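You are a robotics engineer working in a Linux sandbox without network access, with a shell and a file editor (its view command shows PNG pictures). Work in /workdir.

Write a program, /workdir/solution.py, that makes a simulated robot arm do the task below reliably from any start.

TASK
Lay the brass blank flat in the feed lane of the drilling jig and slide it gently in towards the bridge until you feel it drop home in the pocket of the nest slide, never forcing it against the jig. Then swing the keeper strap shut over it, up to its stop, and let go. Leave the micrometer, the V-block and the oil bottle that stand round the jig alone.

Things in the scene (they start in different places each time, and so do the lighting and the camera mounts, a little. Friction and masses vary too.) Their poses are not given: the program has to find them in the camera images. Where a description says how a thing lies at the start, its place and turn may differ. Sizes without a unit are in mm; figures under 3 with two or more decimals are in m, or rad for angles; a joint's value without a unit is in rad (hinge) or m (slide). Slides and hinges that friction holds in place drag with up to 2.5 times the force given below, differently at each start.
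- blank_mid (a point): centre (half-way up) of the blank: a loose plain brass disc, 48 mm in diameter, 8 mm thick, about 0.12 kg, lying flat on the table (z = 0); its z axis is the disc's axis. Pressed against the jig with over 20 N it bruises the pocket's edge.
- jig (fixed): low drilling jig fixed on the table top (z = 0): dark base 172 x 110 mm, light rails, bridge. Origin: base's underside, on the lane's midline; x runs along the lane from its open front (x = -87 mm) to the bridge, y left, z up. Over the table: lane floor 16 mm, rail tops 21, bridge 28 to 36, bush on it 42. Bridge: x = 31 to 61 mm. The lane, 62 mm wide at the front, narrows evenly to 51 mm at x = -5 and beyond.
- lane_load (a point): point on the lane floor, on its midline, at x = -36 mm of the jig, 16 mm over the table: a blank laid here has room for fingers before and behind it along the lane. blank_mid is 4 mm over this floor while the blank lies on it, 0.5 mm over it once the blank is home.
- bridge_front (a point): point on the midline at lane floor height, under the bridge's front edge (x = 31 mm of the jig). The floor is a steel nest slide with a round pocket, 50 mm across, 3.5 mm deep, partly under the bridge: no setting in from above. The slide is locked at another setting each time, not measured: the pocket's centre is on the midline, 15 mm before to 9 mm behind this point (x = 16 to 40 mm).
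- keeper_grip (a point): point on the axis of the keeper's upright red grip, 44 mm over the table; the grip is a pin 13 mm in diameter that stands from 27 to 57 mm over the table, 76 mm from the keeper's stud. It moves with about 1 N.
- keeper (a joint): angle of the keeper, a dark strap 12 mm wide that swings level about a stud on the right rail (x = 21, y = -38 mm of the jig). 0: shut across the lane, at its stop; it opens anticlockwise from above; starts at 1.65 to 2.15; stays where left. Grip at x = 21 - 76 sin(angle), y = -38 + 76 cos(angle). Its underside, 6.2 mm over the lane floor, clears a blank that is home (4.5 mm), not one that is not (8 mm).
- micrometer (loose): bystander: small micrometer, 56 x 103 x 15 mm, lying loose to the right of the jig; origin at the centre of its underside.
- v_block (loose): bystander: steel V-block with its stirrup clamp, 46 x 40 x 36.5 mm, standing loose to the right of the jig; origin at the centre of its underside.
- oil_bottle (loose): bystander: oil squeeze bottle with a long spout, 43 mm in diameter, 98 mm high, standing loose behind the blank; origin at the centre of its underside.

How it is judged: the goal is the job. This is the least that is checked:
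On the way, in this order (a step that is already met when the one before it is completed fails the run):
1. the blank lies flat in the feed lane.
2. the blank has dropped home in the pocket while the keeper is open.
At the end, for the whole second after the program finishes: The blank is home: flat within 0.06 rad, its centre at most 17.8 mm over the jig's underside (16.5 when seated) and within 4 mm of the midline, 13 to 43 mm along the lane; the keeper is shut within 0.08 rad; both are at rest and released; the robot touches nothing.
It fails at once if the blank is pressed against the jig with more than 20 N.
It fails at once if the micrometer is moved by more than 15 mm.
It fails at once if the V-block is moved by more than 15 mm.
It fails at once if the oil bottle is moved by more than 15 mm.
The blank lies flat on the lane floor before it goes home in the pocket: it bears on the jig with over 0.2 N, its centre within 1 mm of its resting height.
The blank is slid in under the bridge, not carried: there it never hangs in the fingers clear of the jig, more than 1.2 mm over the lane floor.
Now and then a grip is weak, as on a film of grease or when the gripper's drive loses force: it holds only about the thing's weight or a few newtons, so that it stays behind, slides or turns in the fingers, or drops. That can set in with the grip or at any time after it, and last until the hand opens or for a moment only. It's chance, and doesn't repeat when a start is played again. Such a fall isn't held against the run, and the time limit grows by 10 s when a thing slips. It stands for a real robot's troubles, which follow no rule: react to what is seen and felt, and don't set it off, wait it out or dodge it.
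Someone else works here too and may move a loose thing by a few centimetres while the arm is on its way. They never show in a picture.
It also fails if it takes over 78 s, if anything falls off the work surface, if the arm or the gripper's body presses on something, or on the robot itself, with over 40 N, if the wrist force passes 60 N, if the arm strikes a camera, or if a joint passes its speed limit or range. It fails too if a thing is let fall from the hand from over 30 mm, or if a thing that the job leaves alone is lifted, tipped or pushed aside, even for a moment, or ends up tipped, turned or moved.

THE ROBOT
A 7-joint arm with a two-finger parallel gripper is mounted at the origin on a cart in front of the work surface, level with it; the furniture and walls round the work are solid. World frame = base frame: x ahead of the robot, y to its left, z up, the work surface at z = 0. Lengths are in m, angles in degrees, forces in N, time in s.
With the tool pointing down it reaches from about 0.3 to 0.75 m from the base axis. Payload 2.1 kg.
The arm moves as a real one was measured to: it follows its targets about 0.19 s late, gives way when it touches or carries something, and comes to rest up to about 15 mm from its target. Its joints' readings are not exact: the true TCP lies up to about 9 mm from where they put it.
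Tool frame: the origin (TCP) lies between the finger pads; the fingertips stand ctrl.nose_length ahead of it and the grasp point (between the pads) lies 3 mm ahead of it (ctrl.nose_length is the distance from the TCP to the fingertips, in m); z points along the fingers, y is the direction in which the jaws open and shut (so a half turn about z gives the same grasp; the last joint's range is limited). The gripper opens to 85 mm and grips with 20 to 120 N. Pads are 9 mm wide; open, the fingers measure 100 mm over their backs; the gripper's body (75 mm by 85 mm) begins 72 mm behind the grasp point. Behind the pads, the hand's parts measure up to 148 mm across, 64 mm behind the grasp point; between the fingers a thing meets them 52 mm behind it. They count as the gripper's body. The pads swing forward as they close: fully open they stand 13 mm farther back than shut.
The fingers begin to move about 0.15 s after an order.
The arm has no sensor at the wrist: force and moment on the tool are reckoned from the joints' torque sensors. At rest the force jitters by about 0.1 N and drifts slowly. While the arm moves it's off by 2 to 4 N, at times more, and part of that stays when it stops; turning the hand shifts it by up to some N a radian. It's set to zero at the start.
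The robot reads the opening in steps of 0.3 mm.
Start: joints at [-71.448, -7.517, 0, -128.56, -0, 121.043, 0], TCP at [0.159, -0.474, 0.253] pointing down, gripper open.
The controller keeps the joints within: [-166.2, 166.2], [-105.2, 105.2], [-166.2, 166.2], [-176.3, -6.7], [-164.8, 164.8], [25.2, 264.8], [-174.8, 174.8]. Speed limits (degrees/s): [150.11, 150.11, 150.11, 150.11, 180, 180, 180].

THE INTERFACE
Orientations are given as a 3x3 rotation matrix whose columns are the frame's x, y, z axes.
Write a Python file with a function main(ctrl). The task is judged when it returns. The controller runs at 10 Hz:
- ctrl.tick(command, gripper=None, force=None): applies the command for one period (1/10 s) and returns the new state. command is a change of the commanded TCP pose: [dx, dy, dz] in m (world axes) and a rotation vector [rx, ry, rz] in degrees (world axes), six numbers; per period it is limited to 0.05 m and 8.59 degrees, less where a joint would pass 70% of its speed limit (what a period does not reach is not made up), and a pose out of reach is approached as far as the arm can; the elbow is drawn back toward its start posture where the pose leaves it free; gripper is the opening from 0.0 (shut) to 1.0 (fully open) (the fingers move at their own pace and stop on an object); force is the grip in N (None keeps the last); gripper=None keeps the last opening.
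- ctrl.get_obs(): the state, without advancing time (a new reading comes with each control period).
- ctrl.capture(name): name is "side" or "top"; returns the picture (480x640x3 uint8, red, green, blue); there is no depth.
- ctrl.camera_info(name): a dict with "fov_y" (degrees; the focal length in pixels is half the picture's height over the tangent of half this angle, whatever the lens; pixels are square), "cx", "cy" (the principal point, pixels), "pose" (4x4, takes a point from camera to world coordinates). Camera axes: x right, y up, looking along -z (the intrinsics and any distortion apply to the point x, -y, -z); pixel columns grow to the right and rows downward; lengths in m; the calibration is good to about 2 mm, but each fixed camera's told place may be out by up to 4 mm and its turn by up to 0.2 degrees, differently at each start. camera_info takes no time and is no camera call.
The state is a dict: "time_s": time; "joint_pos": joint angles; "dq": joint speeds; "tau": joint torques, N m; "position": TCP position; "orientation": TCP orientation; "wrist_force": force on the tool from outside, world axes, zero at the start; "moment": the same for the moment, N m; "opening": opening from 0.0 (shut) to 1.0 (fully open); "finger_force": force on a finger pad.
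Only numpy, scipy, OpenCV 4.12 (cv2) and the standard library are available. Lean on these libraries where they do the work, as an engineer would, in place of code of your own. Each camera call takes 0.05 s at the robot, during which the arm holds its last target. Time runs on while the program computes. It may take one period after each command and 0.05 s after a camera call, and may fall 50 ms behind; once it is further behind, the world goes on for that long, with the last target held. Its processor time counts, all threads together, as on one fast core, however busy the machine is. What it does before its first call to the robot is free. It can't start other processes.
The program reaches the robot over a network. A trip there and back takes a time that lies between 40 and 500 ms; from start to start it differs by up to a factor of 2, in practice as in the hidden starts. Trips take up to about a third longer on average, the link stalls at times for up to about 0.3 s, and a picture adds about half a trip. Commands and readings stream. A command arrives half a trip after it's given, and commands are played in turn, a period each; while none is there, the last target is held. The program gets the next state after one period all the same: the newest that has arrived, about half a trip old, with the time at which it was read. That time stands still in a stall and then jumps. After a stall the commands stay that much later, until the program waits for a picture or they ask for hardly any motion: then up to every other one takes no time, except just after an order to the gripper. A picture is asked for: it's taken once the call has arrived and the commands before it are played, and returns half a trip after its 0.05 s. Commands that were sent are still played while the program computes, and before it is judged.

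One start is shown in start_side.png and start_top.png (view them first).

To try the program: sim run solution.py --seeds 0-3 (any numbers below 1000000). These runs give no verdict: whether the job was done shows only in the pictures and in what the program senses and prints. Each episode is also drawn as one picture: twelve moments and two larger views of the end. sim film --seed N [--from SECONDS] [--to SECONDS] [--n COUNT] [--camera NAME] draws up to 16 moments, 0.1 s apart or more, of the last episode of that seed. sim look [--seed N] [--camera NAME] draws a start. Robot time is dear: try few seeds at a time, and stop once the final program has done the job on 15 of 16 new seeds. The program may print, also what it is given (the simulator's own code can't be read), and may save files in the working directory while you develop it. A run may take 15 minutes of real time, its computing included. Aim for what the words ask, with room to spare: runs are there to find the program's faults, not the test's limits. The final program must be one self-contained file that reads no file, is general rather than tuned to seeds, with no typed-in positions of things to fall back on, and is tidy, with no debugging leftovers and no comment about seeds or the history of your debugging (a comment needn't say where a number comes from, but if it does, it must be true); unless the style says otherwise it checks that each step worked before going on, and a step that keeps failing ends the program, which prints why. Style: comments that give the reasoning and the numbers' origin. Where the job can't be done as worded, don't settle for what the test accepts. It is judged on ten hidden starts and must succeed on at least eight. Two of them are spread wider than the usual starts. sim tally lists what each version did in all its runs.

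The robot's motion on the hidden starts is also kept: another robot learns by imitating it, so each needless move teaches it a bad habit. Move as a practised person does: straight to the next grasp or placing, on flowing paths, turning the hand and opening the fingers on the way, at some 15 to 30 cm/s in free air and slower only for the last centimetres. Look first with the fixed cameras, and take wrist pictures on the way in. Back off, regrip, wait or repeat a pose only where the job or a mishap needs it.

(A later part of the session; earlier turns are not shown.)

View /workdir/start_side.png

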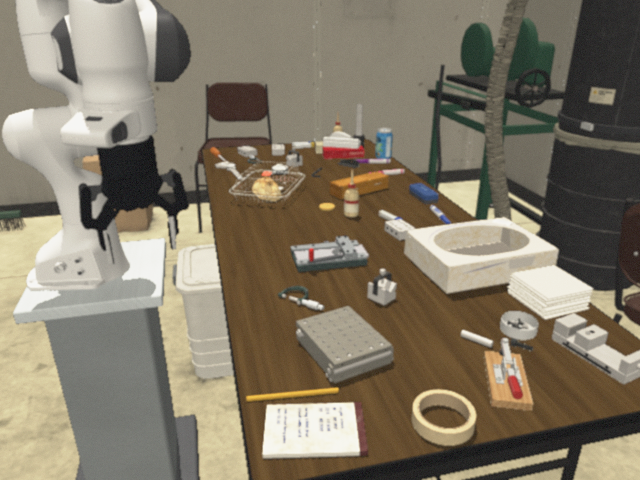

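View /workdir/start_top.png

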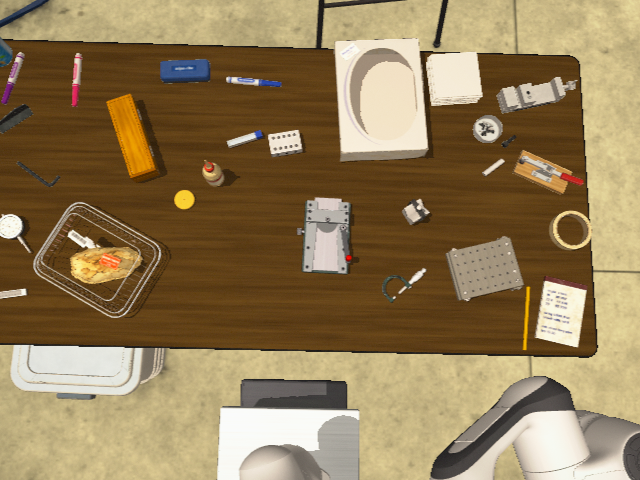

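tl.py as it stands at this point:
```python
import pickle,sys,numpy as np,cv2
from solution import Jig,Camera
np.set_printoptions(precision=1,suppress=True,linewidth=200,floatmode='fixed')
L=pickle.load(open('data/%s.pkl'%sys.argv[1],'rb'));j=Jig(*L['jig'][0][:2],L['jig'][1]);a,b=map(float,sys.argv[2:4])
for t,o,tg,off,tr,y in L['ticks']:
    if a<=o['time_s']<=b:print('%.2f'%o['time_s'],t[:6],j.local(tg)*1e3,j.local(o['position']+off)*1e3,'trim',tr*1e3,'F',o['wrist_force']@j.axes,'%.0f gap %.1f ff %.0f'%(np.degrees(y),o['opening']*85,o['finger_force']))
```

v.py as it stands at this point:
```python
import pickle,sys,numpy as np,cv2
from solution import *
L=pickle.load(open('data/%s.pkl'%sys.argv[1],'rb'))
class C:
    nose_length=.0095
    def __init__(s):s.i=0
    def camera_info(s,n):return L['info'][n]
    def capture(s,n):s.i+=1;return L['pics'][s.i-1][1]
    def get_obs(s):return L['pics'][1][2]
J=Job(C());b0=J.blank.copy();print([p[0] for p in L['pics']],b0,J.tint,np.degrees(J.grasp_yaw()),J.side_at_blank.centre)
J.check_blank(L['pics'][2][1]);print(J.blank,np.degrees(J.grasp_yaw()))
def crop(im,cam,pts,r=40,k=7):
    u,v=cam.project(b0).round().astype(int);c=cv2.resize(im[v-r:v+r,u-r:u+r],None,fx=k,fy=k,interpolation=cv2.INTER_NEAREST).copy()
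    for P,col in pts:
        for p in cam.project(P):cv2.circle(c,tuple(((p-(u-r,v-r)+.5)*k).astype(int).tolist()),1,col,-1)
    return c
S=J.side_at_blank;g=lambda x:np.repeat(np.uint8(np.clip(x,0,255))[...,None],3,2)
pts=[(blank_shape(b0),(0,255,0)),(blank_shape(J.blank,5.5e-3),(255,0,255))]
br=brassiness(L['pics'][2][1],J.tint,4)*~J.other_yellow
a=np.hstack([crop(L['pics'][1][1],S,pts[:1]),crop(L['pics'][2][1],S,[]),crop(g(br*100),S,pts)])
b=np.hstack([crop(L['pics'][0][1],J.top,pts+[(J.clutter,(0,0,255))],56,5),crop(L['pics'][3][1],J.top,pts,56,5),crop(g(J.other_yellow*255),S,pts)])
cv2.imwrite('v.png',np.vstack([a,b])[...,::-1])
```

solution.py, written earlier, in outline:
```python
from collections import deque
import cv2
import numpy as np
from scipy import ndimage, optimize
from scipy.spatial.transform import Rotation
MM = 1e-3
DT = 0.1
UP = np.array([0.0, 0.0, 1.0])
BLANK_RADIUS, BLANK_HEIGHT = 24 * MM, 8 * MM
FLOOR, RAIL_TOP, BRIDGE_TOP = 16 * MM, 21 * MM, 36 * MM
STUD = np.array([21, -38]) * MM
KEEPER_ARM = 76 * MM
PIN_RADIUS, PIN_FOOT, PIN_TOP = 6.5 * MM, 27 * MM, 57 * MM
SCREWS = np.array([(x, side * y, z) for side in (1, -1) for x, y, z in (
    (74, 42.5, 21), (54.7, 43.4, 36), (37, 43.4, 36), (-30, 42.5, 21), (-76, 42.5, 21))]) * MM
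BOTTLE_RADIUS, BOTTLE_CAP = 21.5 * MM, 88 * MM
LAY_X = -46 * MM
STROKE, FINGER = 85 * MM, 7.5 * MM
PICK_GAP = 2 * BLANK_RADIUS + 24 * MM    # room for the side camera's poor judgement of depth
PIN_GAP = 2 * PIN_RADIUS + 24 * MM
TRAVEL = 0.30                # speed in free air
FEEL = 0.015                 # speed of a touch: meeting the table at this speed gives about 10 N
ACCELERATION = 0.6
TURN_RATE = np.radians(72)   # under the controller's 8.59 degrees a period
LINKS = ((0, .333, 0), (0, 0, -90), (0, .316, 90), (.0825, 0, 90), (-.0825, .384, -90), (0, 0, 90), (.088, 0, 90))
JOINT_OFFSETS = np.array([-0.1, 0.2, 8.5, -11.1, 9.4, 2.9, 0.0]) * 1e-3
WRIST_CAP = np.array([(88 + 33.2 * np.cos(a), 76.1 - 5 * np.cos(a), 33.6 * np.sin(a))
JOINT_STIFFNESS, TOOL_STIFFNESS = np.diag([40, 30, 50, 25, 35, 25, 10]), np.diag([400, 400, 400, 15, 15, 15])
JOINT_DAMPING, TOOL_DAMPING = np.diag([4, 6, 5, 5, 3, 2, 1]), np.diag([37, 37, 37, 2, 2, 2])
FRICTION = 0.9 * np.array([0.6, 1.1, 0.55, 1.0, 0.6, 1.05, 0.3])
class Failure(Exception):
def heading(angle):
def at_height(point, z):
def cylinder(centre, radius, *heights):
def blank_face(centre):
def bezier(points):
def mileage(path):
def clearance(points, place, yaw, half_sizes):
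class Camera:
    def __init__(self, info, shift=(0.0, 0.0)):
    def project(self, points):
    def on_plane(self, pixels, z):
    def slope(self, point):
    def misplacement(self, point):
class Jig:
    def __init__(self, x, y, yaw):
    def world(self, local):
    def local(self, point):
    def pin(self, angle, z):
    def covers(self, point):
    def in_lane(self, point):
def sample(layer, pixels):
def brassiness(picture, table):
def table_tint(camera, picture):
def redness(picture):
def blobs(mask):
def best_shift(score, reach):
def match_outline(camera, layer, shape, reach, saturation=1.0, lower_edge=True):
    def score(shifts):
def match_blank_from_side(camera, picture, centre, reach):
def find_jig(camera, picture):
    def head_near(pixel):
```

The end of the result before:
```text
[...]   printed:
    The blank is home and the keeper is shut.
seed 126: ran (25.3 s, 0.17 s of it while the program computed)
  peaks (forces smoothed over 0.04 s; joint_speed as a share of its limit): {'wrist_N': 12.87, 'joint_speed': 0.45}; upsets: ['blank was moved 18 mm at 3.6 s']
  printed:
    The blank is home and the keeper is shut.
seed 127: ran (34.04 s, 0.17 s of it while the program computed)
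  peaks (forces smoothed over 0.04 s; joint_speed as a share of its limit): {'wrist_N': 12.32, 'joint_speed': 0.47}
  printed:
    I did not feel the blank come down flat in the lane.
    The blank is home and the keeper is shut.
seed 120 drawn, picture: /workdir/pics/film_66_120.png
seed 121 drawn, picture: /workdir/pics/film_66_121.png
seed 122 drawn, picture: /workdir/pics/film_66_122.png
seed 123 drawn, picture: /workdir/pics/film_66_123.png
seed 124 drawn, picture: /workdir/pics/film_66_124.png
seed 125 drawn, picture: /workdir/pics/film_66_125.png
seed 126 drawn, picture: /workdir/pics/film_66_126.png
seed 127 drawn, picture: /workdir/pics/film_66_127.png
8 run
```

```bash
cd /workdir && sim film --seed 127 --from 6 --to 21 --n 16 --camera top
```

View /workdir/pics/film_66_127.png

```text
picture: /workdir/pics/part_6_127.png
```

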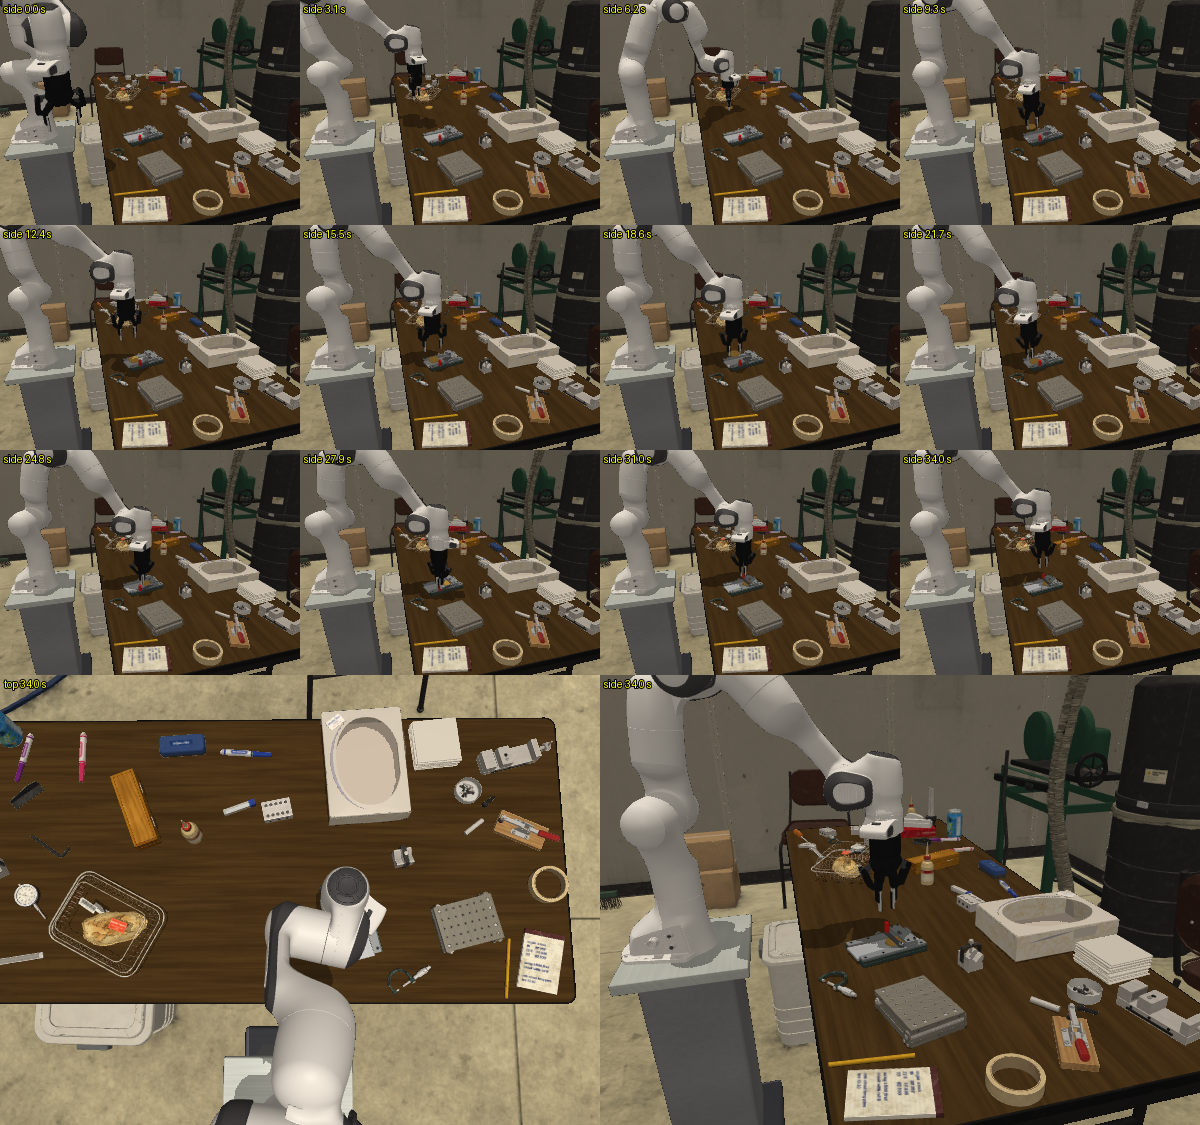

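```bash
cd /workdir && . mk.sh; mk 0 0; sim run dev.py --seeds 127; f=$(ls -t data/r*.pkl | head -1); f=$(basename $f .pkl); python3 tl.py $f 4.3 12 | cut -c1-150; python3 v.py $f
```

```text
seed 127: ran (24.34 s, 0.24 s of it while the program computed)
  peaks (forces smoothed over 0.04 s; joint_speed as a share of its limit): {'wrist_N': 12.28, 'joint_speed': 0.46}
  printed:
      4.6 check_blank True blank [481.  245.1   4. ]
      5.0 learn None surprise [-0.6, -0.5] offset [-6.6  4.7 -3.4]
      6.5 learn None surprise 0.31 offset [-6.7  4.5 -2.9]
      7.3 pick True gap 44.6 tips -0.1 held [-1.8  0.  15.6] yaw -9
     10.8 learn None surprise 0.04 offset [-2.6  7.3 -3.4]
     11.3 lay True blank [-45.6   2.2  19.9]
     15.0 push_home True tcp [-5.3 -0.3 39.4] tips 1.3 past 1.2
     23.0 swing_keeper True angle 0.002
    The blank is home and the keeper is shut.
    data/r19514.pkl
seed 127 drawn, picture: /workdir/pics/film_67_127.png
1 run
4.33 pick [ 98.4 396.3  68.2] [ 93.5 393.5  73.1] trim [0.3 0.0 0.2] F [-0.4 -2.1 -1.0] -9 gap 72.1 ff 0
4.69 settle [ 98.4 396.3  68.2] [ 95.4 394.8  64.8] trim [0.7 0.4 0.6] F [-0.7 -2.5  0.7] -9 gap 72.1 ff 0
5.08 pick [ 98.9 396.6  62.3] [ 99.9 395.7  66.9] trim [0.8 0.6 0.9] F [-1.2 -2.7 -0.9] -9 gap 72.1 ff 0
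5.18 pick [ 98.5 396.4  50.3] [100.7 395.8  67.5] trim [0.7 0.7 1.0] F [-1.7 -2.3 -0.3] -9 gap 72.1 ff 0
5.28 pick [ 98.5 396.3  40.2] [100.6 395.5  67.2] trim [0.7 0.7 1.0] F [-1.0 -2.2  0.3] -9 gap 72.1 ff 0
5.38 pick [ 98.4 396.3  32.9] [100.0 394.8  64.4] trim [0.7 0.7 1.0] F [-1.4 -1.6  0.9] -9 gap 72.1 ff 0
5.48 pick [ 98.4 396.3  27.6] [ 98.2 394.7  57.7] trim [0.6 0.8 1.0] F [-2.0 -1.1  0.5] -9 gap 72.1 ff 0
5.58 pick [ 98.4 396.3  23.8] [ 96.7 395.0  48.3] trim [0.6 0.8 1.0] F [ 0.8 -1.8  0.2] -9 gap 72.1 ff 0
5.68 pick [ 98.4 396.3  21.0] [ 95.6 395.2  38.3] trim [0.7 0.9 1.0] F [-0.6 -1.0 -0.1] -9 gap 72.1 ff 0
5.78 pick [ 98.4 396.3  19.2] [ 94.6 395.2  29.6] trim [0.7 0.9 1.0] F [-0.5 -0.1 -1.6] -9 gap 72.1 ff 0
5.89 feel [ 98.4 396.3  17.7] [ 94.1 395.0  23.0] trim [0.8 1.0 1.0] F [-0.7 -2.7 -1.4] -9 gap 72.1 ff 0
5.98 feel [ 98.4 396.3  16.2] [ 95.0 394.9  19.6] trim [0.9 1.1 1.0] F [-1.0 -1.7 -0.9] -9 gap 72.1 ff 0
6.08 feel [ 98.4 396.3  14.7] [ 95.9 394.8  17.4] trim [1.2 1.2 1.0] F [-0.4 -1.2 -1.1] -9 gap 72.1 ff 0
6.18 feel [ 98.4 396.3  13.2] [ 96.5 394.6  15.9] trim [1.4 1.4 1.0] F [-0.6 -0.8  0.0] -9 gap 72.1 ff 0
6.28 feel [ 98.4 396.3  11.7] [ 96.8 394.4  14.7] trim [1.5 1.7 1.0] F [-0.7 -0.5  0.5] -9 gap 72.1 ff 0
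6.39 feel [ 98.4 396.3  10.2] [ 97.1 394.0  13.5] trim [1.7 2.0 1.0] F [-0.7 -1.2  0.7] -9 gap 72.1 ff 0
6.47 feel [ 98.4 396.3   8.7] [ 97.3 394.0  13.1] trim [1.8 2.4 1.0] F [-6.3 -1.5  9.6] -9 gap 72.1 ff 5
6.58 move_f [ 97.4 393.9  16.2] [ 97.4 394.0  13.3] trim [1.8 2.4 1.0] F [-6.7 -1.8 10.1] -9 gap 72.1 ff 5
6.68 move_f [ 97.4 393.9  19.2] [ 97.4 394.0  13.3] trim [1.8 2.4 1.0] F [-6.9 -2.3 11.3] -9 gap 72.1 ff 5
6.78 move_f [ 97.4 393.9  19.2] [ 97.5 394.0  13.6] trim [1.8 2.4 1.0] F [-4.8 -2.0  4.7] -9 gap 72.1 ff 2
6.88 move_f [ 97.4 393.9  19.2] [ 97.8 393.8  14.3] trim [1.8 2.4 1.0] F [-1.8 -0.7 -0.1] -9 gap 72.1 ff 0
6.98 move_f [ 97.4 393.9  19.2] [ 99.1 395.0  16.7] trim [1.8 2.4 1.0] F [-1.3 -0.9 -0.3] -9 gap 60.0 ff 0
7.08 move_f [ 97.4 393.9  19.2] [100.3 395.8  19.4] trim [1.8 2.4 1.0] F [-1.9  0.7  4.0] -9 gap 45.3 ff 32
7.19 move_f [ 97.4 393.9  19.2] [100.4 395.3  20.4] trim [1.8 2.4 1.0] F [-0.4 -0.1 -1.8] -9 gap 44.6 ff 44
7.28 move_f [ 97.4 393.9  19.2] [ 99.5 394.3  19.6] trim [1.8 2.4 1.0] F [1.4 0.6 0.6] -9 gap 44.6 ff 44
7.38 lay [ 97.4 393.9  25.2] [ 99.5 394.1  19.6] trim [1.5 2.2 0.9] F [ 1.0 -1.1 -0.7] -9 gap 44.6 ff 44
7.48 lay [ 97.2 393.3  37.1] [ 99.4 394.1  19.6] trim [1.4 2.2 0.9] F [ 0.1 -1.4  0.5] -9 gap 44.6 ff 44
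7.58 lay [ 95.2 387.8  53.9] [ 99.2 393.9  19.7] trim [1.3 2.1 0.9] F [ 0.4 -1.9 -2.3] -9 gap 44.6 ff 44
7.68 lay [ 88.5 369.2  66.9] [ 98.6 393.8  20.2] trim [1.2 2.0 0.9] F [-0.6 -2.3 -3.1] -9 gap 44.6 ff 44
7.78 lay [ 78.5 341.8  73.6] [ 98.3 393.5  24.1] trim [1.2 1.9 0.9] F [-1.4 -2.2 -4.8] -15 gap 44.6 ff 44
7.88 lay [ 68.4 313.7  76.8] [ 98.2 391.0  34.1] trim [1.1 1.8 0.9] F [ 0.2 -0.2 -4.9] -20 gap 44.6 ff 44
7.98 lay [ 58.2 285.6  78.6] [ 96.4 383.5  48.9] trim [1.0 1.7 0.9] F [-0.4  1.7 -2.2] -25 gap 44.6 ff 44
8.08 lay [ 47.9 257.4  79.6] [ 91.8 366.7  63.9] trim [0.9 1.6 0.9] F [-0.9  1.9 -1.2] -31 gap 44.6 ff 44
8.18 lay [ 37.7 229.2  80.1] [ 83.3 340.3  74.1] trim [0.9 1.5 0.9] F [ 0.0  0.9 -1.2] -36 gap 44.6 ff 44
8.28 lay [ 27.5 201.0  80.2] [ 70.7 308.1  78.7] trim [0.8 1.4 0.9] F [-1.2 -1.0 -1.6] -41 gap 44.6 ff 44
8.38 lay [ 17.3 172.8  80.0] [ 57.7 275.7  80.0] trim [0.8 1.4 0.9] F [ 1.2 -1.0 -2.2] -47 gap 44.6 ff 44
8.48 lay [  7.1 144.6  79.6] [ 45.2 245.7  79.8] trim [0.7 1.3 0.9] F [-0.3 -0.0 -2.4] -52 gap 44.6 ff 44
8.58 lay [ -3.2 116.4  78.8] [ 33.5 217.8  79.1] trim [0.6 1.2 0.9] F [ 0.6 -1.6 -1.0] -57 gap 44.6 ff 44
8.68 lay [-13.4  88.2  77.6] [ 22.5 191.0  78.6] trim [0.6 1.1 0.9] F [ 0.3  1.1 -1.8] -63 gap 44.6 ff 44
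8.78 lay [-22.7  62.5  76.0] [ 11.8 164.3  78.1] trim [0.6 1.1 0.9] F [-0.4 -0.9 -2.4] -68 gap 44.6 ff 44
8.88 lay [-30.8  40.0  73.8] [  1.4 137.2  77.6] trim [0.6 1.0 0.9] F [ 0.1  0.1 -3.0] -72 gap 44.6 ff 44
8.98 lay [-37.0  23.0  71.1] [ -9.1 110.0  77.1] trim [0.5 1.0 0.9] F [ 1.7 -0.0 -2.7] -75 gap 44.6 ff 44
9.08 lay [-41.3  11.1  67.8] [-20.1  84.0  77.3] trim [0.5 0.9 1.0] F [ 0.5 -0.7 -1.0] -76 gap 44.6 ff 44
9.18 lay [-44.2   3.2  63.4] [-31.4  60.7  77.0] trim [0.5 0.9 1.0] F [ 0.7  1.2 -0.7] -76 gap 44.6 ff 44
9.28 lay [-45.6  -0.7  57.9] [-40.4  41.0  74.4] trim [0.6 0.9 0.9] F [-0.2 -0.3 -1.8] -76 gap 44.6 ff 44
9.38 lay [-45.9  -1.7  53.1] [-44.8  24.6  70.2] trim [0.6 0.9 0.9] F [ 0.4 -0.1 -1.5] -76 gap 44.6 ff 44
9.48 lay [-46.0  -1.8  49.5] [-46.4  12.5  65.1] trim [0.6 0.9 0.9] F [ 1.2 -0.1 -1.3] -76 gap 44.6 ff 44
9.58 lay [-46.0  -1.8  46.9] [-47.7   4.2  59.2] trim [0.6 0.9 1.0] F [ 1.5 -0.7 -1.4] -76 gap 44.6 ff 44
9.68 lay [-46.0  -1.8  45.6] [-49.0  -0.4  53.6] trim [0.7 0.8 1.0] F [ 0.4  0.2 -0.5] -76 gap 44.6 ff 44
9.78 settle [-46.0  -1.8  45.6] [-49.8  -2.1  47.7] trim [0.8 0.8 1.0] F [ 1.1 -1.5 -1.8] -76 gap 44.6 ff 44
9.88 feel [-46.0  -1.8  44.5] [-49.7  -1.6  43.7] trim [0.9 0.9 1.0] F [ 0.5 -1.5 -0.4] -76 gap 44.6 ff 44
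9.98 feel [-46.0  -1.8  43.4] [-49.4  -1.0  41.2] trim [1.2 0.9 1.1] F [ 0.3 -1.3 -1.7] -76 gap 44.6 ff 44
10.08 feel [-46.0  -1.8  42.3] [-49.1  -0.8  40.1] trim [1.5 0.9 1.4] F [-0.6 -0.5 -2.8] -76 gap 44.6 ff 44
10.18 feel [-46.0  -1.8  41.2] [-48.8  -0.7  39.8] trim [1.8 0.9 1.8] F [-0.3 -0.2 -2.6] -76 gap 44.6 ff 44
10.28 feel [-46.0  -1.8  40.1] [-48.4  -0.3  39.6] trim [1.8 0.9 1.8] F [-0.4 -0.4 -2.5] -76 gap 44.6 ff 44
10.38 feel [-46.0  -1.8  39.0] [-47.2  -0.2  39.6] trim [1.8 0.9 1.8] F [-1.1 -0.4 -2.8] -76 gap 44.6 ff 44
10.49 feel [-46.0  -1.8  37.9] [-45.9  -0.3  39.3] trim [1.8 0.9 1.8] F [-1.1  0.7 -2.3] -76 gap 44.6 ff 44
10.58 feel [-46.0  -1.8  36.8] [-46.1  -0.0  38.4] trim [1.8 0.9 1.8] F [-1.0 -0.2 -2.1] -76 gap 44.6 ff 44
10.68 feel [-46.0  -1.8  35.7] [-46.0  -0.2  37.0] trim [1.9 0.7 1.8] F [-0.1 -1.2 -1.9] -76 gap 44.6 ff 44
10.79 feel [-46.0  -1.8  34.6] [-45.8  -0.4  35.5] trim [1.9 0.4 1.8] F [-4.2  2.0  8.5] -76 gap 44.6 ff 50
10.88 move_f [-45.8  -0.4  35.6] [-45.8  -0.5  35.5] trim [1.9 0.4 1.8] F [-4.2  2.4  7.3] -76 gap 44.6 ff 49
10.98 move_f [-45.8  -0.4  35.6] [-45.9  -0.5  35.5] trim [1.9 0.4 1.8] F [-4.4  2.9  8.1] -76 gap 44.6 ff 49
11.08 move_f [-45.8  -0.4  35.6] [-45.8  -0.5  35.6] trim [1.9 0.4 1.8] F [-4.1  2.8  6.1] -76 gap 44.6 ff 48
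11.18 move_f [-45.8  -0.4  35.6] [-45.8  -0.2  35.5] trim [1.9 0.4 1.8] F [ 0.0 -0.6  0.2] -76 gap 55.3 ff 0
11.28 move_f [-45.8  -0.4  35.6] [-45.4   0.3  35.4] trim [1.9 0.4 1.8] F [ 0.4 -1.5 -0.3] -76 gap 58.0 ff 0
11.38 push_h [-45.9  -0.4  41.6] [-45.2   0.7  35.4] trim [1.9 0.3 1.8] F [ 0.6 -1.5 -0.9] -76 gap 58.0 ff 0
11.48 push_h [-48.0  -0.4  53.2] [-45.1   0.9  35.3] trim [1.9 0.2 1.8] F [ 0.6 -1.6 -0.9] -76 gap 58.0 ff 0
11.58 push_h [-57.7  -0.3  59.7] [-45.2   0.8  35.3] trim [1.8 0.2 1.8] F [ 0.2 -1.7 -0.9] -76 gap 58.0 ff 0
11.68 push_h [-69.6  -0.2  60.5] [-44.8  -0.0  37.1] trim [1.8 0.2 1.8] F [ 1.6 -0.5 -1.2] -76 gap 58.0 ff 0
11.78 push_h [-78.8  -0.1  58.6] [-45.1  -1.6  42.8] trim [1.7 0.1 1.8] F [ 1.5 -0.2 -1.0] -76 gap 58.0 ff 0
11.88 push_h [-83.5  -0.0  53.9] [-48.2  -2.5  50.5] trim [1.7 0.2 1.8] F [ 1.7 -1.1 -3.1] -76 gap 48.3 ff 0
11.98 push_h [-84.4  -0.0  49.1] [-55.8  -3.3  58.9] trim [1.7 0.2 1.8] F [ 2.3 -1.1 -1.0] -76 gap 32.2 ff 0
['top', 'side', 'side', 'top', 'side'] [0.48095776 0.24514788 0.004     ] 26.75581 -8.66870023658081 [323.98490599 239.49968295]
[0.48095776 0.24514788 0.004     ] -8.66870023658081
Traceback (most recent call last):
  File "/workdir/v.py", line 18, in <module>
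    pts=[(blank_shape(b0),(0,255,0)),(blank_shape(J.blank,5.5e-3),(255,0,255))]
          ^^^^^^^^^^^
NameError: name 'blank_shape' is not defined. Did you mean: 'blank_face'?
```

View /workdir/pics/part_6_127.png

```bash
cd /workdir && cat > st2.py <<'E'
import pickle,sys,numpy as np,glob,os
from solution import Jig
np.set_printoptions(precision=1,suppress=True,linewidth=200)
for f in sorted(glob.glob('data/r*.pkl'),key=os.path.getmtime)[-int(sys.argv[1]):]:
    L=pickle.load(open(f,'rb'));j=Jig(*L['jig'][0][:2],L['jig'][1]);T=L['ticks']
    P=np.array([j.local(t[1]['position']+t[3]) for t in T])*1e3;G=np.array([j.local(t[2]) for t in T])*1e3;tt=np.array([t[1]['time_s'] for t in T])
    e=[i for i in range(1,len(T)) if T[i][0]=='move_fingers' and T[i-1][0]=='feel' and abs(G[i-1,0]+46)<1]
    if not e:continue
    e=e[0];zf=P[e,2];s=max(i for i in range(e) if T[i][0]=='lay')
    r=min(i for i in range(s-3,e+1) if P[i,2]<zf+5)
    print(f[5:11],'speed at rail %.0f'%((P[r-1,2]-P[r,2])/(tt[r]-tt[r-1]+1e-9)),'y err at rail %.1f floor %.1f'%(P[r,1]-G[r,1],P[e,1]-G[e-1,1]),'overshoot %.1f'%max(G[s:e,2]-P[s:e,2]),'settle',sum(t[0]=='settle' for t in T[s:e]),'n',e-s,'y',P[s:e:2,1]-G[s,1],'Fz max %.1f'%max(t[1]['wrist_force'][2] for t in T[s:e+5]))
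E
python3 st2.py 14
```

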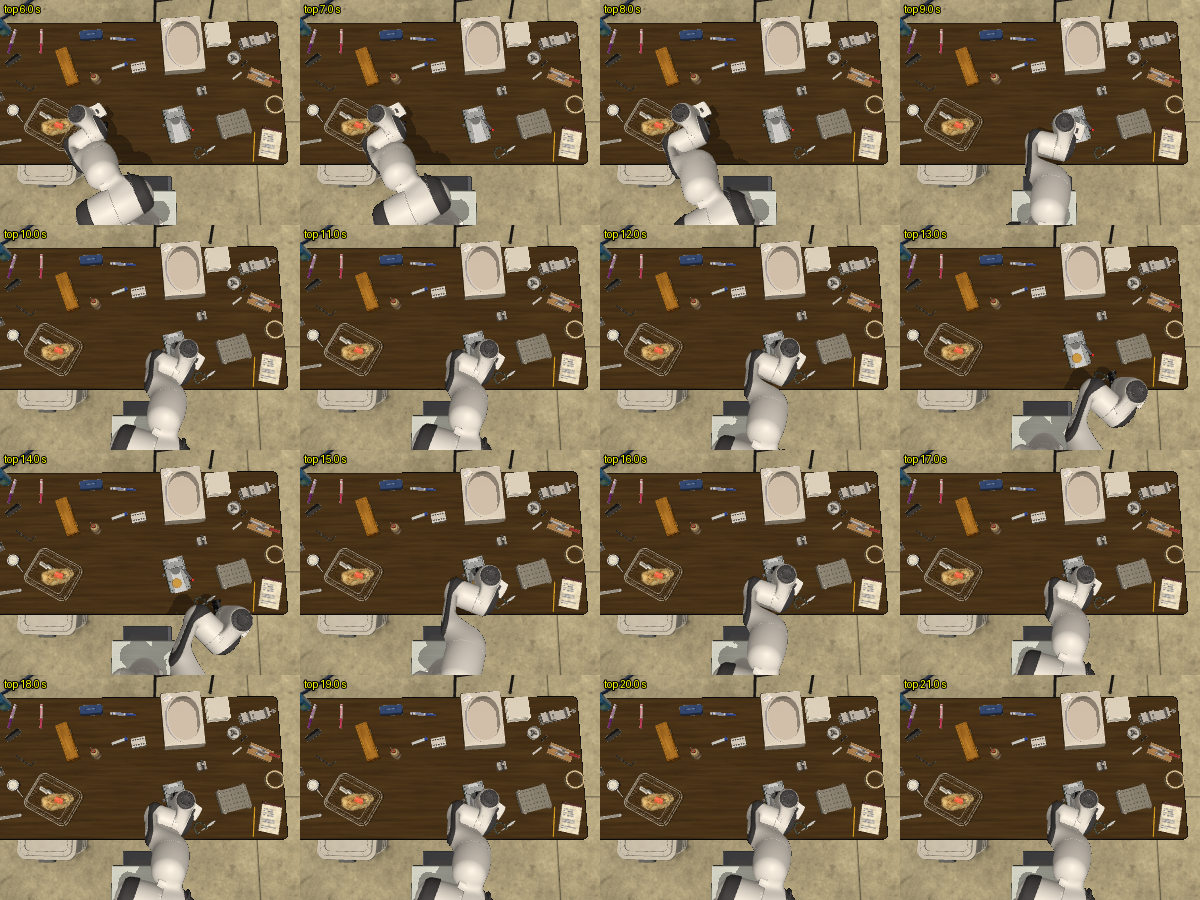

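```text
r48613 speed at rail 16 y err at rail -0.7 floor 1.2 overshoot 0.2 settle 0 n 9 y [-1.4 -1.8 -0.7  0.9  1.3] Fz max 10.6
r75287 speed at rail 9 y err at rail -2.0 floor 0.7 overshoot 5.5 settle 5 n 16 y [-2.7 -3.8 -2.   0.8  2.3  2.3  1.3  0.8] Fz max 4.5
r20679 speed at rail 17 y err at rail -1.1 floor 2.4 overshoot -0.5 settle 1 n 12 y [ 3.9 -2.2 -1.8 -0.8  0.1  2.3] Fz max 11.0
r21980 speed at rail 14 y err at rail 1.4 floor 3.1 overshoot -0.3 settle 0 n 10 y [-1.2  0.2  1.4  3.   3.2] Fz max 11.0
r79377 speed at rail 19 y err at rail -0.3 floor 0.7 overshoot 5.3 settle 3 n 14 y [-3.4 -1.9  0.9  1.6  1.4  0.9  0.7] Fz max 7.6
r8929. speed at rail 43 y err at rail 0.3 floor 0.1 overshoot 3.7 settle 1 n 10 y [-2.2  0.3  0.8 -0.1 -0.1] Fz max 10.6
r92326 speed at rail 20 y err at rail 1.0 floor 0.5 overshoot 4.9 settle 3 n 19 y [-2.9 -1.4  1.1  1.5  1.4  1.   1.1  1.   0.8  0.7] Fz max 1.9
r60523 speed at rail 6 y err at rail -2.0 floor -1.1 overshoot 1.3 settle 0 n 18 y [-0.9 -2.  -2.2 -1.6 -0.6 -0.6 -0.7 -0.7 -0.8] Fz max 6.8
r9618. speed at rail 16 y err at rail 0.4 floor 0.4 overshoot 4.7 settle 4 n 20 y [-4.8 -3.8 -0.   1.6  1.2  0.7  0.3  0.3  0.4  0.4] Fz max 7.1
r44941 speed at rail 20 y err at rail 1.7 floor 0.4 overshoot 5.5 settle 5 n 17 y [-3.4 -4.  -2.4 -0.2  1.5  2.3  1.7  0.8  0.5] Fz max 5.4
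r1515. speed at rail 17 y err at rail 1.3 floor 0.1 overshoot 5.3 settle 4 n 17 y [-4.1 -3.4 -1.   1.3  1.8  1.3  0.6  0.2  0.2] Fz max 5.4
r79019 speed at rail 7 y err at rail -1.4 floor 0.5 overshoot 5.4 settle 5 n 18 y [-3.7 -3.6 -1.4  1.5  1.6  1.3  0.8  0.6  0.4] Fz max 3.3
r55529 speed at rail 20 y err at rail 1.4 floor 0.5 overshoot 5.3 settle 4 n 19 y [-3.2 -3.3 -1.4  1.   1.9  1.7  1.1  0.6  0.6  0.6] Fz max 3.5
r19514 speed at rail 11 y err at rail 1.1 floor 1.4 overshoot 2.2 settle 1 n 12 y [1.5 0.2 1.1 1.6 1.5 1.6] Fz max 8.5
```

```bash
cd /workdir && sim run solution.py --seeds 128-135
```

```text
seed 128: ran (23.71 s, 0.17 s of it while the program computed)
  peaks (forces smoothed over 0.04 s; joint_speed as a share of its limit): {'wrist_N': 11.43, 'joint_speed': 0.47}
  printed:
    The blank is home and the keeper is shut.
seed 129: ran (24.2 s, 0.15 s of it while the program computed)
  peaks (forces smoothed over 0.04 s; joint_speed as a share of its limit): {'wrist_N': 12.43, 'joint_speed': 0.46}
  printed:
    The blank is home and the keeper is shut.
seed 130: ran (28.67 s, 0.15 s of it while the program computed)
  peaks (forces smoothed over 0.04 s; joint_speed as a share of its limit): {'wrist_N': 13.23, 'joint_speed': 0.46}; upsets: ['blank was moved 34 mm at 3.1 s']
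  printed:
    I did not feel the blank come down flat in the lane.
    The blank is home and the keeper is shut.
seed 131: ran (24.11 s, 0.17 s of it while the program computed)
  peaks (forces smoothed over 0.04 s; joint_speed as a share of its limit): {'wrist_N': 11.24, 'joint_speed': 0.47}
  printed:
    The blank is home and the keeper is shut.
seed 132: ran (23.29 s, 0.2 s of it while the program computed)
  peaks (forces smoothed over 0.04 s; joint_speed as a share of its limit): {'wrist_N': 11.31, 'joint_speed': 0.46}
  printed:
    The blank is home and the keeper is shut.
seed 133: ran (24.77 s, 0.18 s of it while the program computed)
  peaks (forces smoothed over 0.04 s; joint_speed as a share of its limit): {'wrist_N': 12.7, 'joint_speed': 0.45}; upsets: ['blank was moved 21 mm at 3.0 s']
  printed:
    The blank is home and the keeper is shut.
seed 134: ran (23.87 s, 0.15 s of it while the program computed)
  peaks (forces smoothed over 0.04 s; joint_speed as a share of its limit): {'wrist_N': 11.21, 'joint_speed': 0.46}; upsets: ['blank was moved 31 mm at 3.3 s']
  printed:
    The blank is home and the keeper is shut.
seed 135: ran (23.93 s, 0.18 s of it while the program computed)
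  peaks (forces smoothed over 0.04 s; joint_speed as a share of its limit): {'wrist_N': 14.3, 'joint_speed': 0.45}
  printed:
    The blank is home and the keeper is shut.
seed 128 drawn, picture: /workdir/pics/film_75_128.png
seed 129 drawn, picture: /workdir/pics/film_75_129.png
seed 130 drawn, picture: /workdir/pics/film_75_130.png
seed 131 drawn, picture: /workdir/pics/film_75_131.png
seed 132 drawn, picture: /workdir/pics/film_75_132.png
seed 133 drawn, picture: /workdir/pics/film_75_133.png
seed 134 drawn, picture: /workdir/pics/film_75_134.png
seed 135 drawn, picture: /workdir/pics/film_75_135.png
8 run
```

```bash
cd /workdir && python3 - <<'E'
import cv2,numpy as np
T=[]
for s in range(120,136):
    im=cv2.imread('pics/film_%d_%d.png'%(66 if s<128 else 75,s))[850:990,825:1005]
    im=cv2.resize(im,None,fx=2.4,fy=2.4,interpolation=cv2.INTER_CUBIC);cv2.putText(im,str(s),(5,20),0,.7,(0,255,255),2);T.append(im)
cv2.imwrite('v.png',np.vstack([np.hstack(T[i:i+4]) for i in range(0,16,4)]))
E
sim film --seed 130 --from 9.5 --to 20 --n 12 --camera top; sim tally | tail -9
```

View /workdir/v.png

View /workdir/pics/part_7_130.png

```text
picture: /workdir/pics/part_7_130.png
version 12, dev.py: 1 runs, on seeds 28; peak wrist force 13 N, highest fall 38 mm, largest shift of a thing to be left alone 0 mm
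version 13, solution.py: 10 runs, on seeds 100-109; peak wrist force 17 N, highest fall 2 mm, largest shift of a thing to be left alone 0 mm
version 14, dev.py: 2 runs, on seeds 105,109; peak wrist force 17 N, highest fall 0 mm, largest shift of a thing to be left alone 0 mm
version 15, dev.py: 2 runs, on seeds 40,105; peak wrist force 15 N, highest fall 0 mm, largest shift of a thing to be left alone 0 mm
version 16, solution.py: 8 runs, on seeds 110-117; peak wrist force 18 N, highest fall 0 mm, largest shift of a thing to be left alone 0 mm
version 17, dev.py: 1 runs, on seeds 117; peak wrist force 18 N, highest fall 0 mm, largest shift of a thing to be left alone 0 mm
version 18, dev.py: 2 runs, on seeds 109,117; peak wrist force 14 N, highest fall 0 mm, largest shift of a thing to be left alone 0 mm
version 19, solution.py as it stands: 16 runs, on seeds 120-135; peak wrist force 14 N, highest fall 0 mm, largest shift of a thing to be left alone 0 mm
version 20, dev.py: 1 runs, on seeds 127; peak wrist force 12 N, highest fall 0 mm, largest shift of a thing to be left alone 0 mm
```

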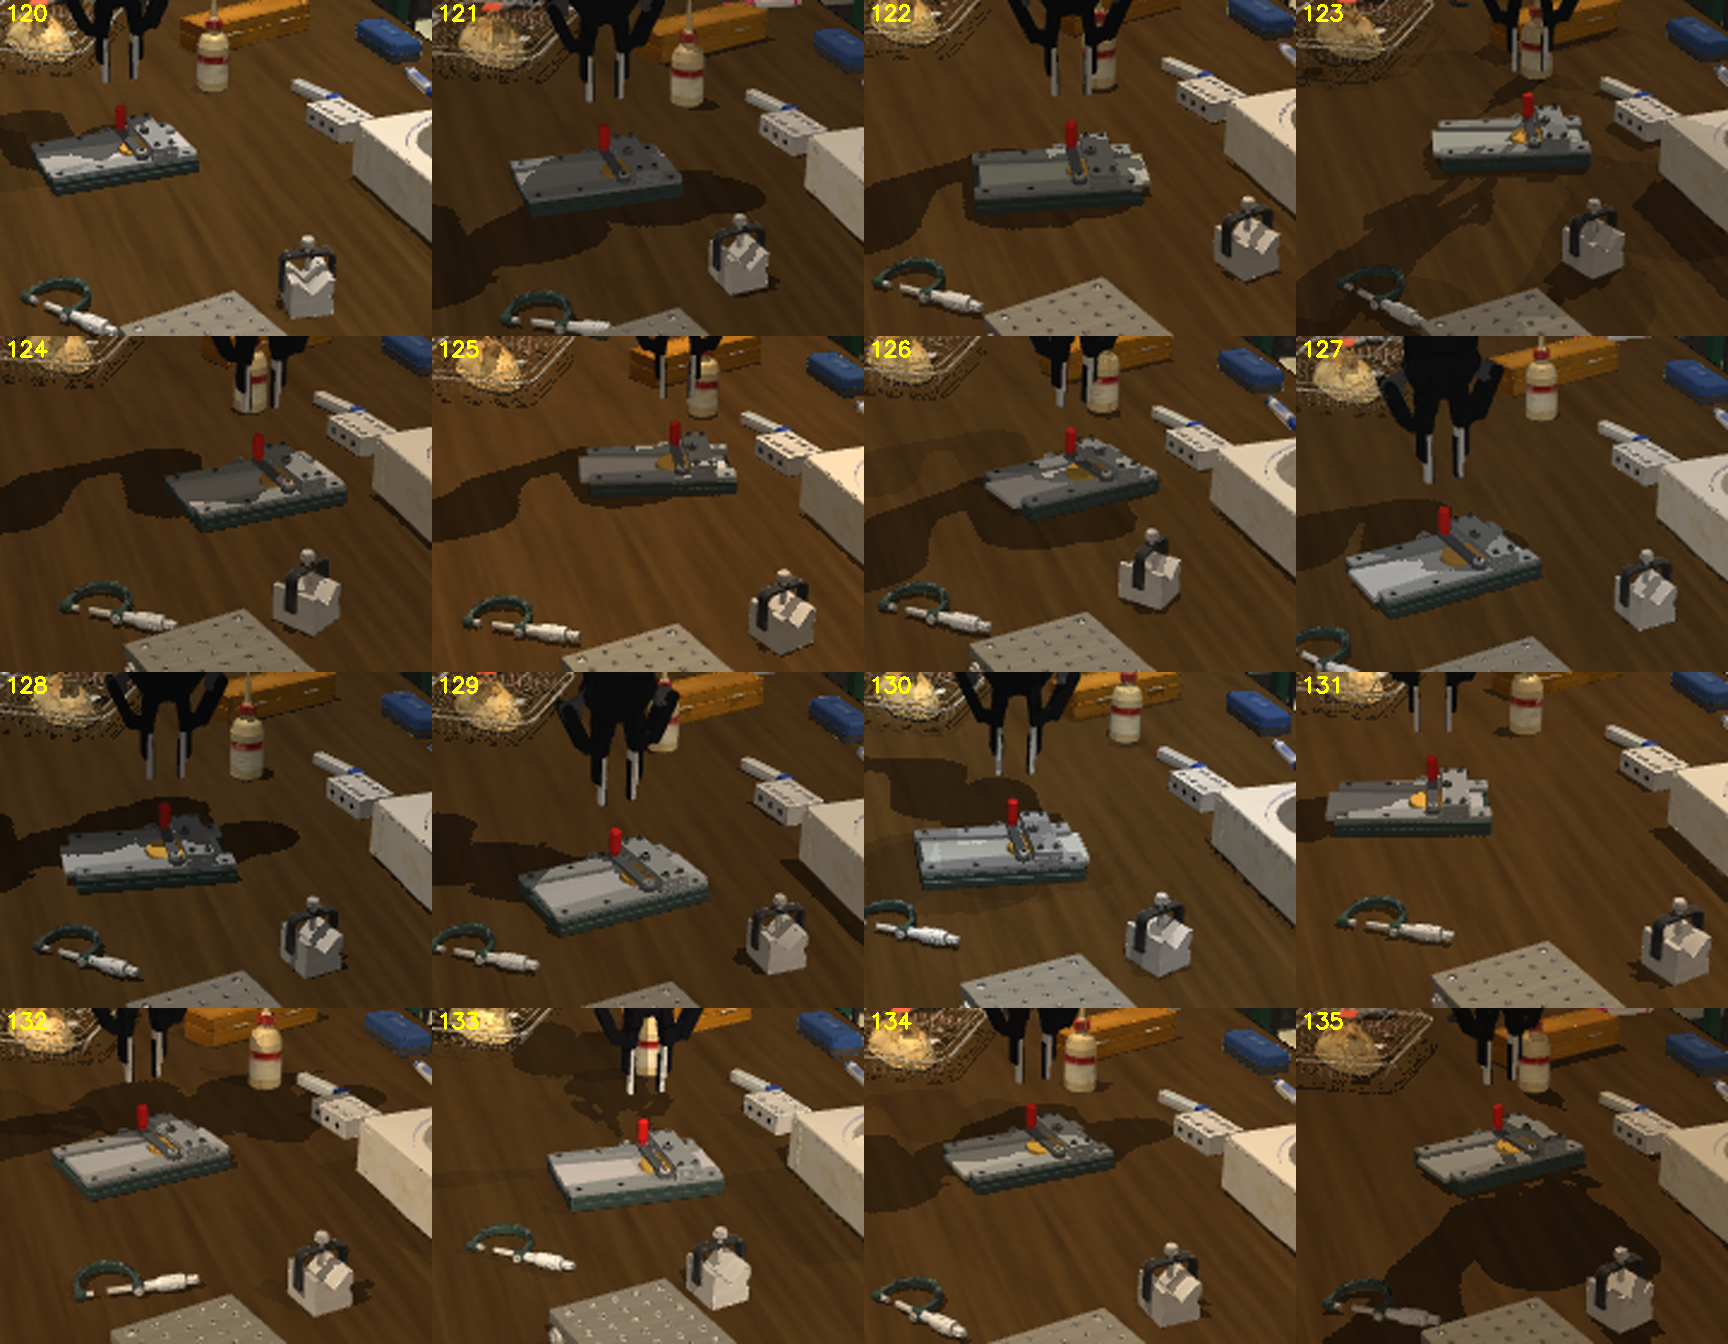

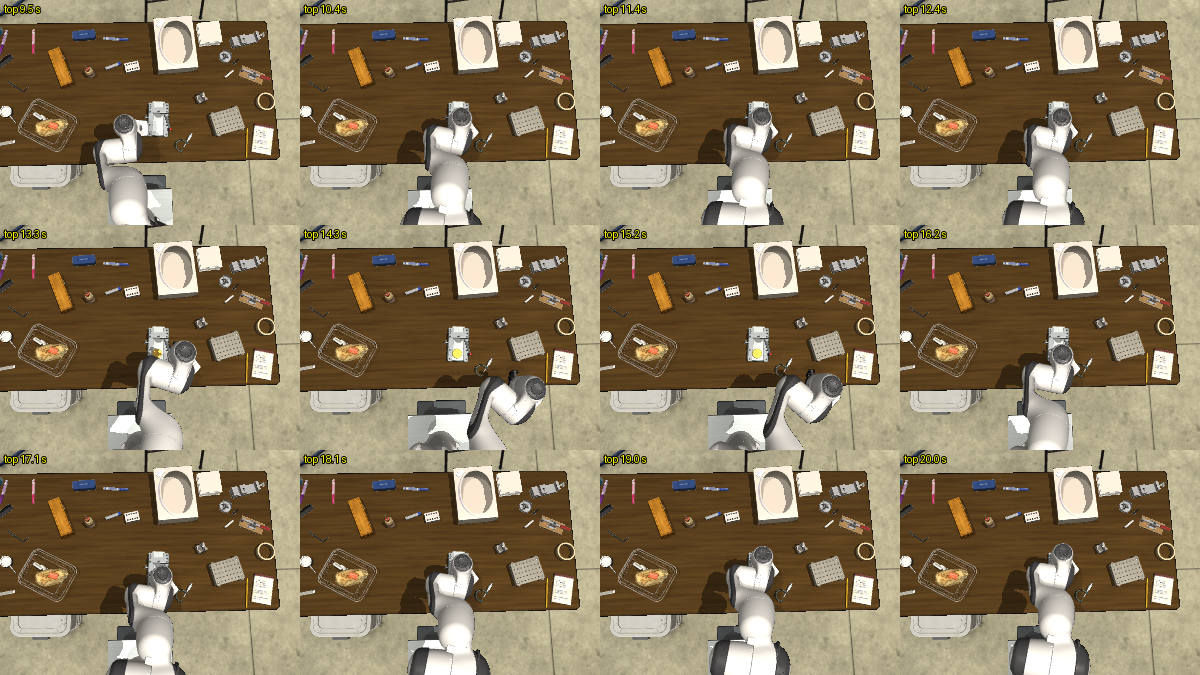

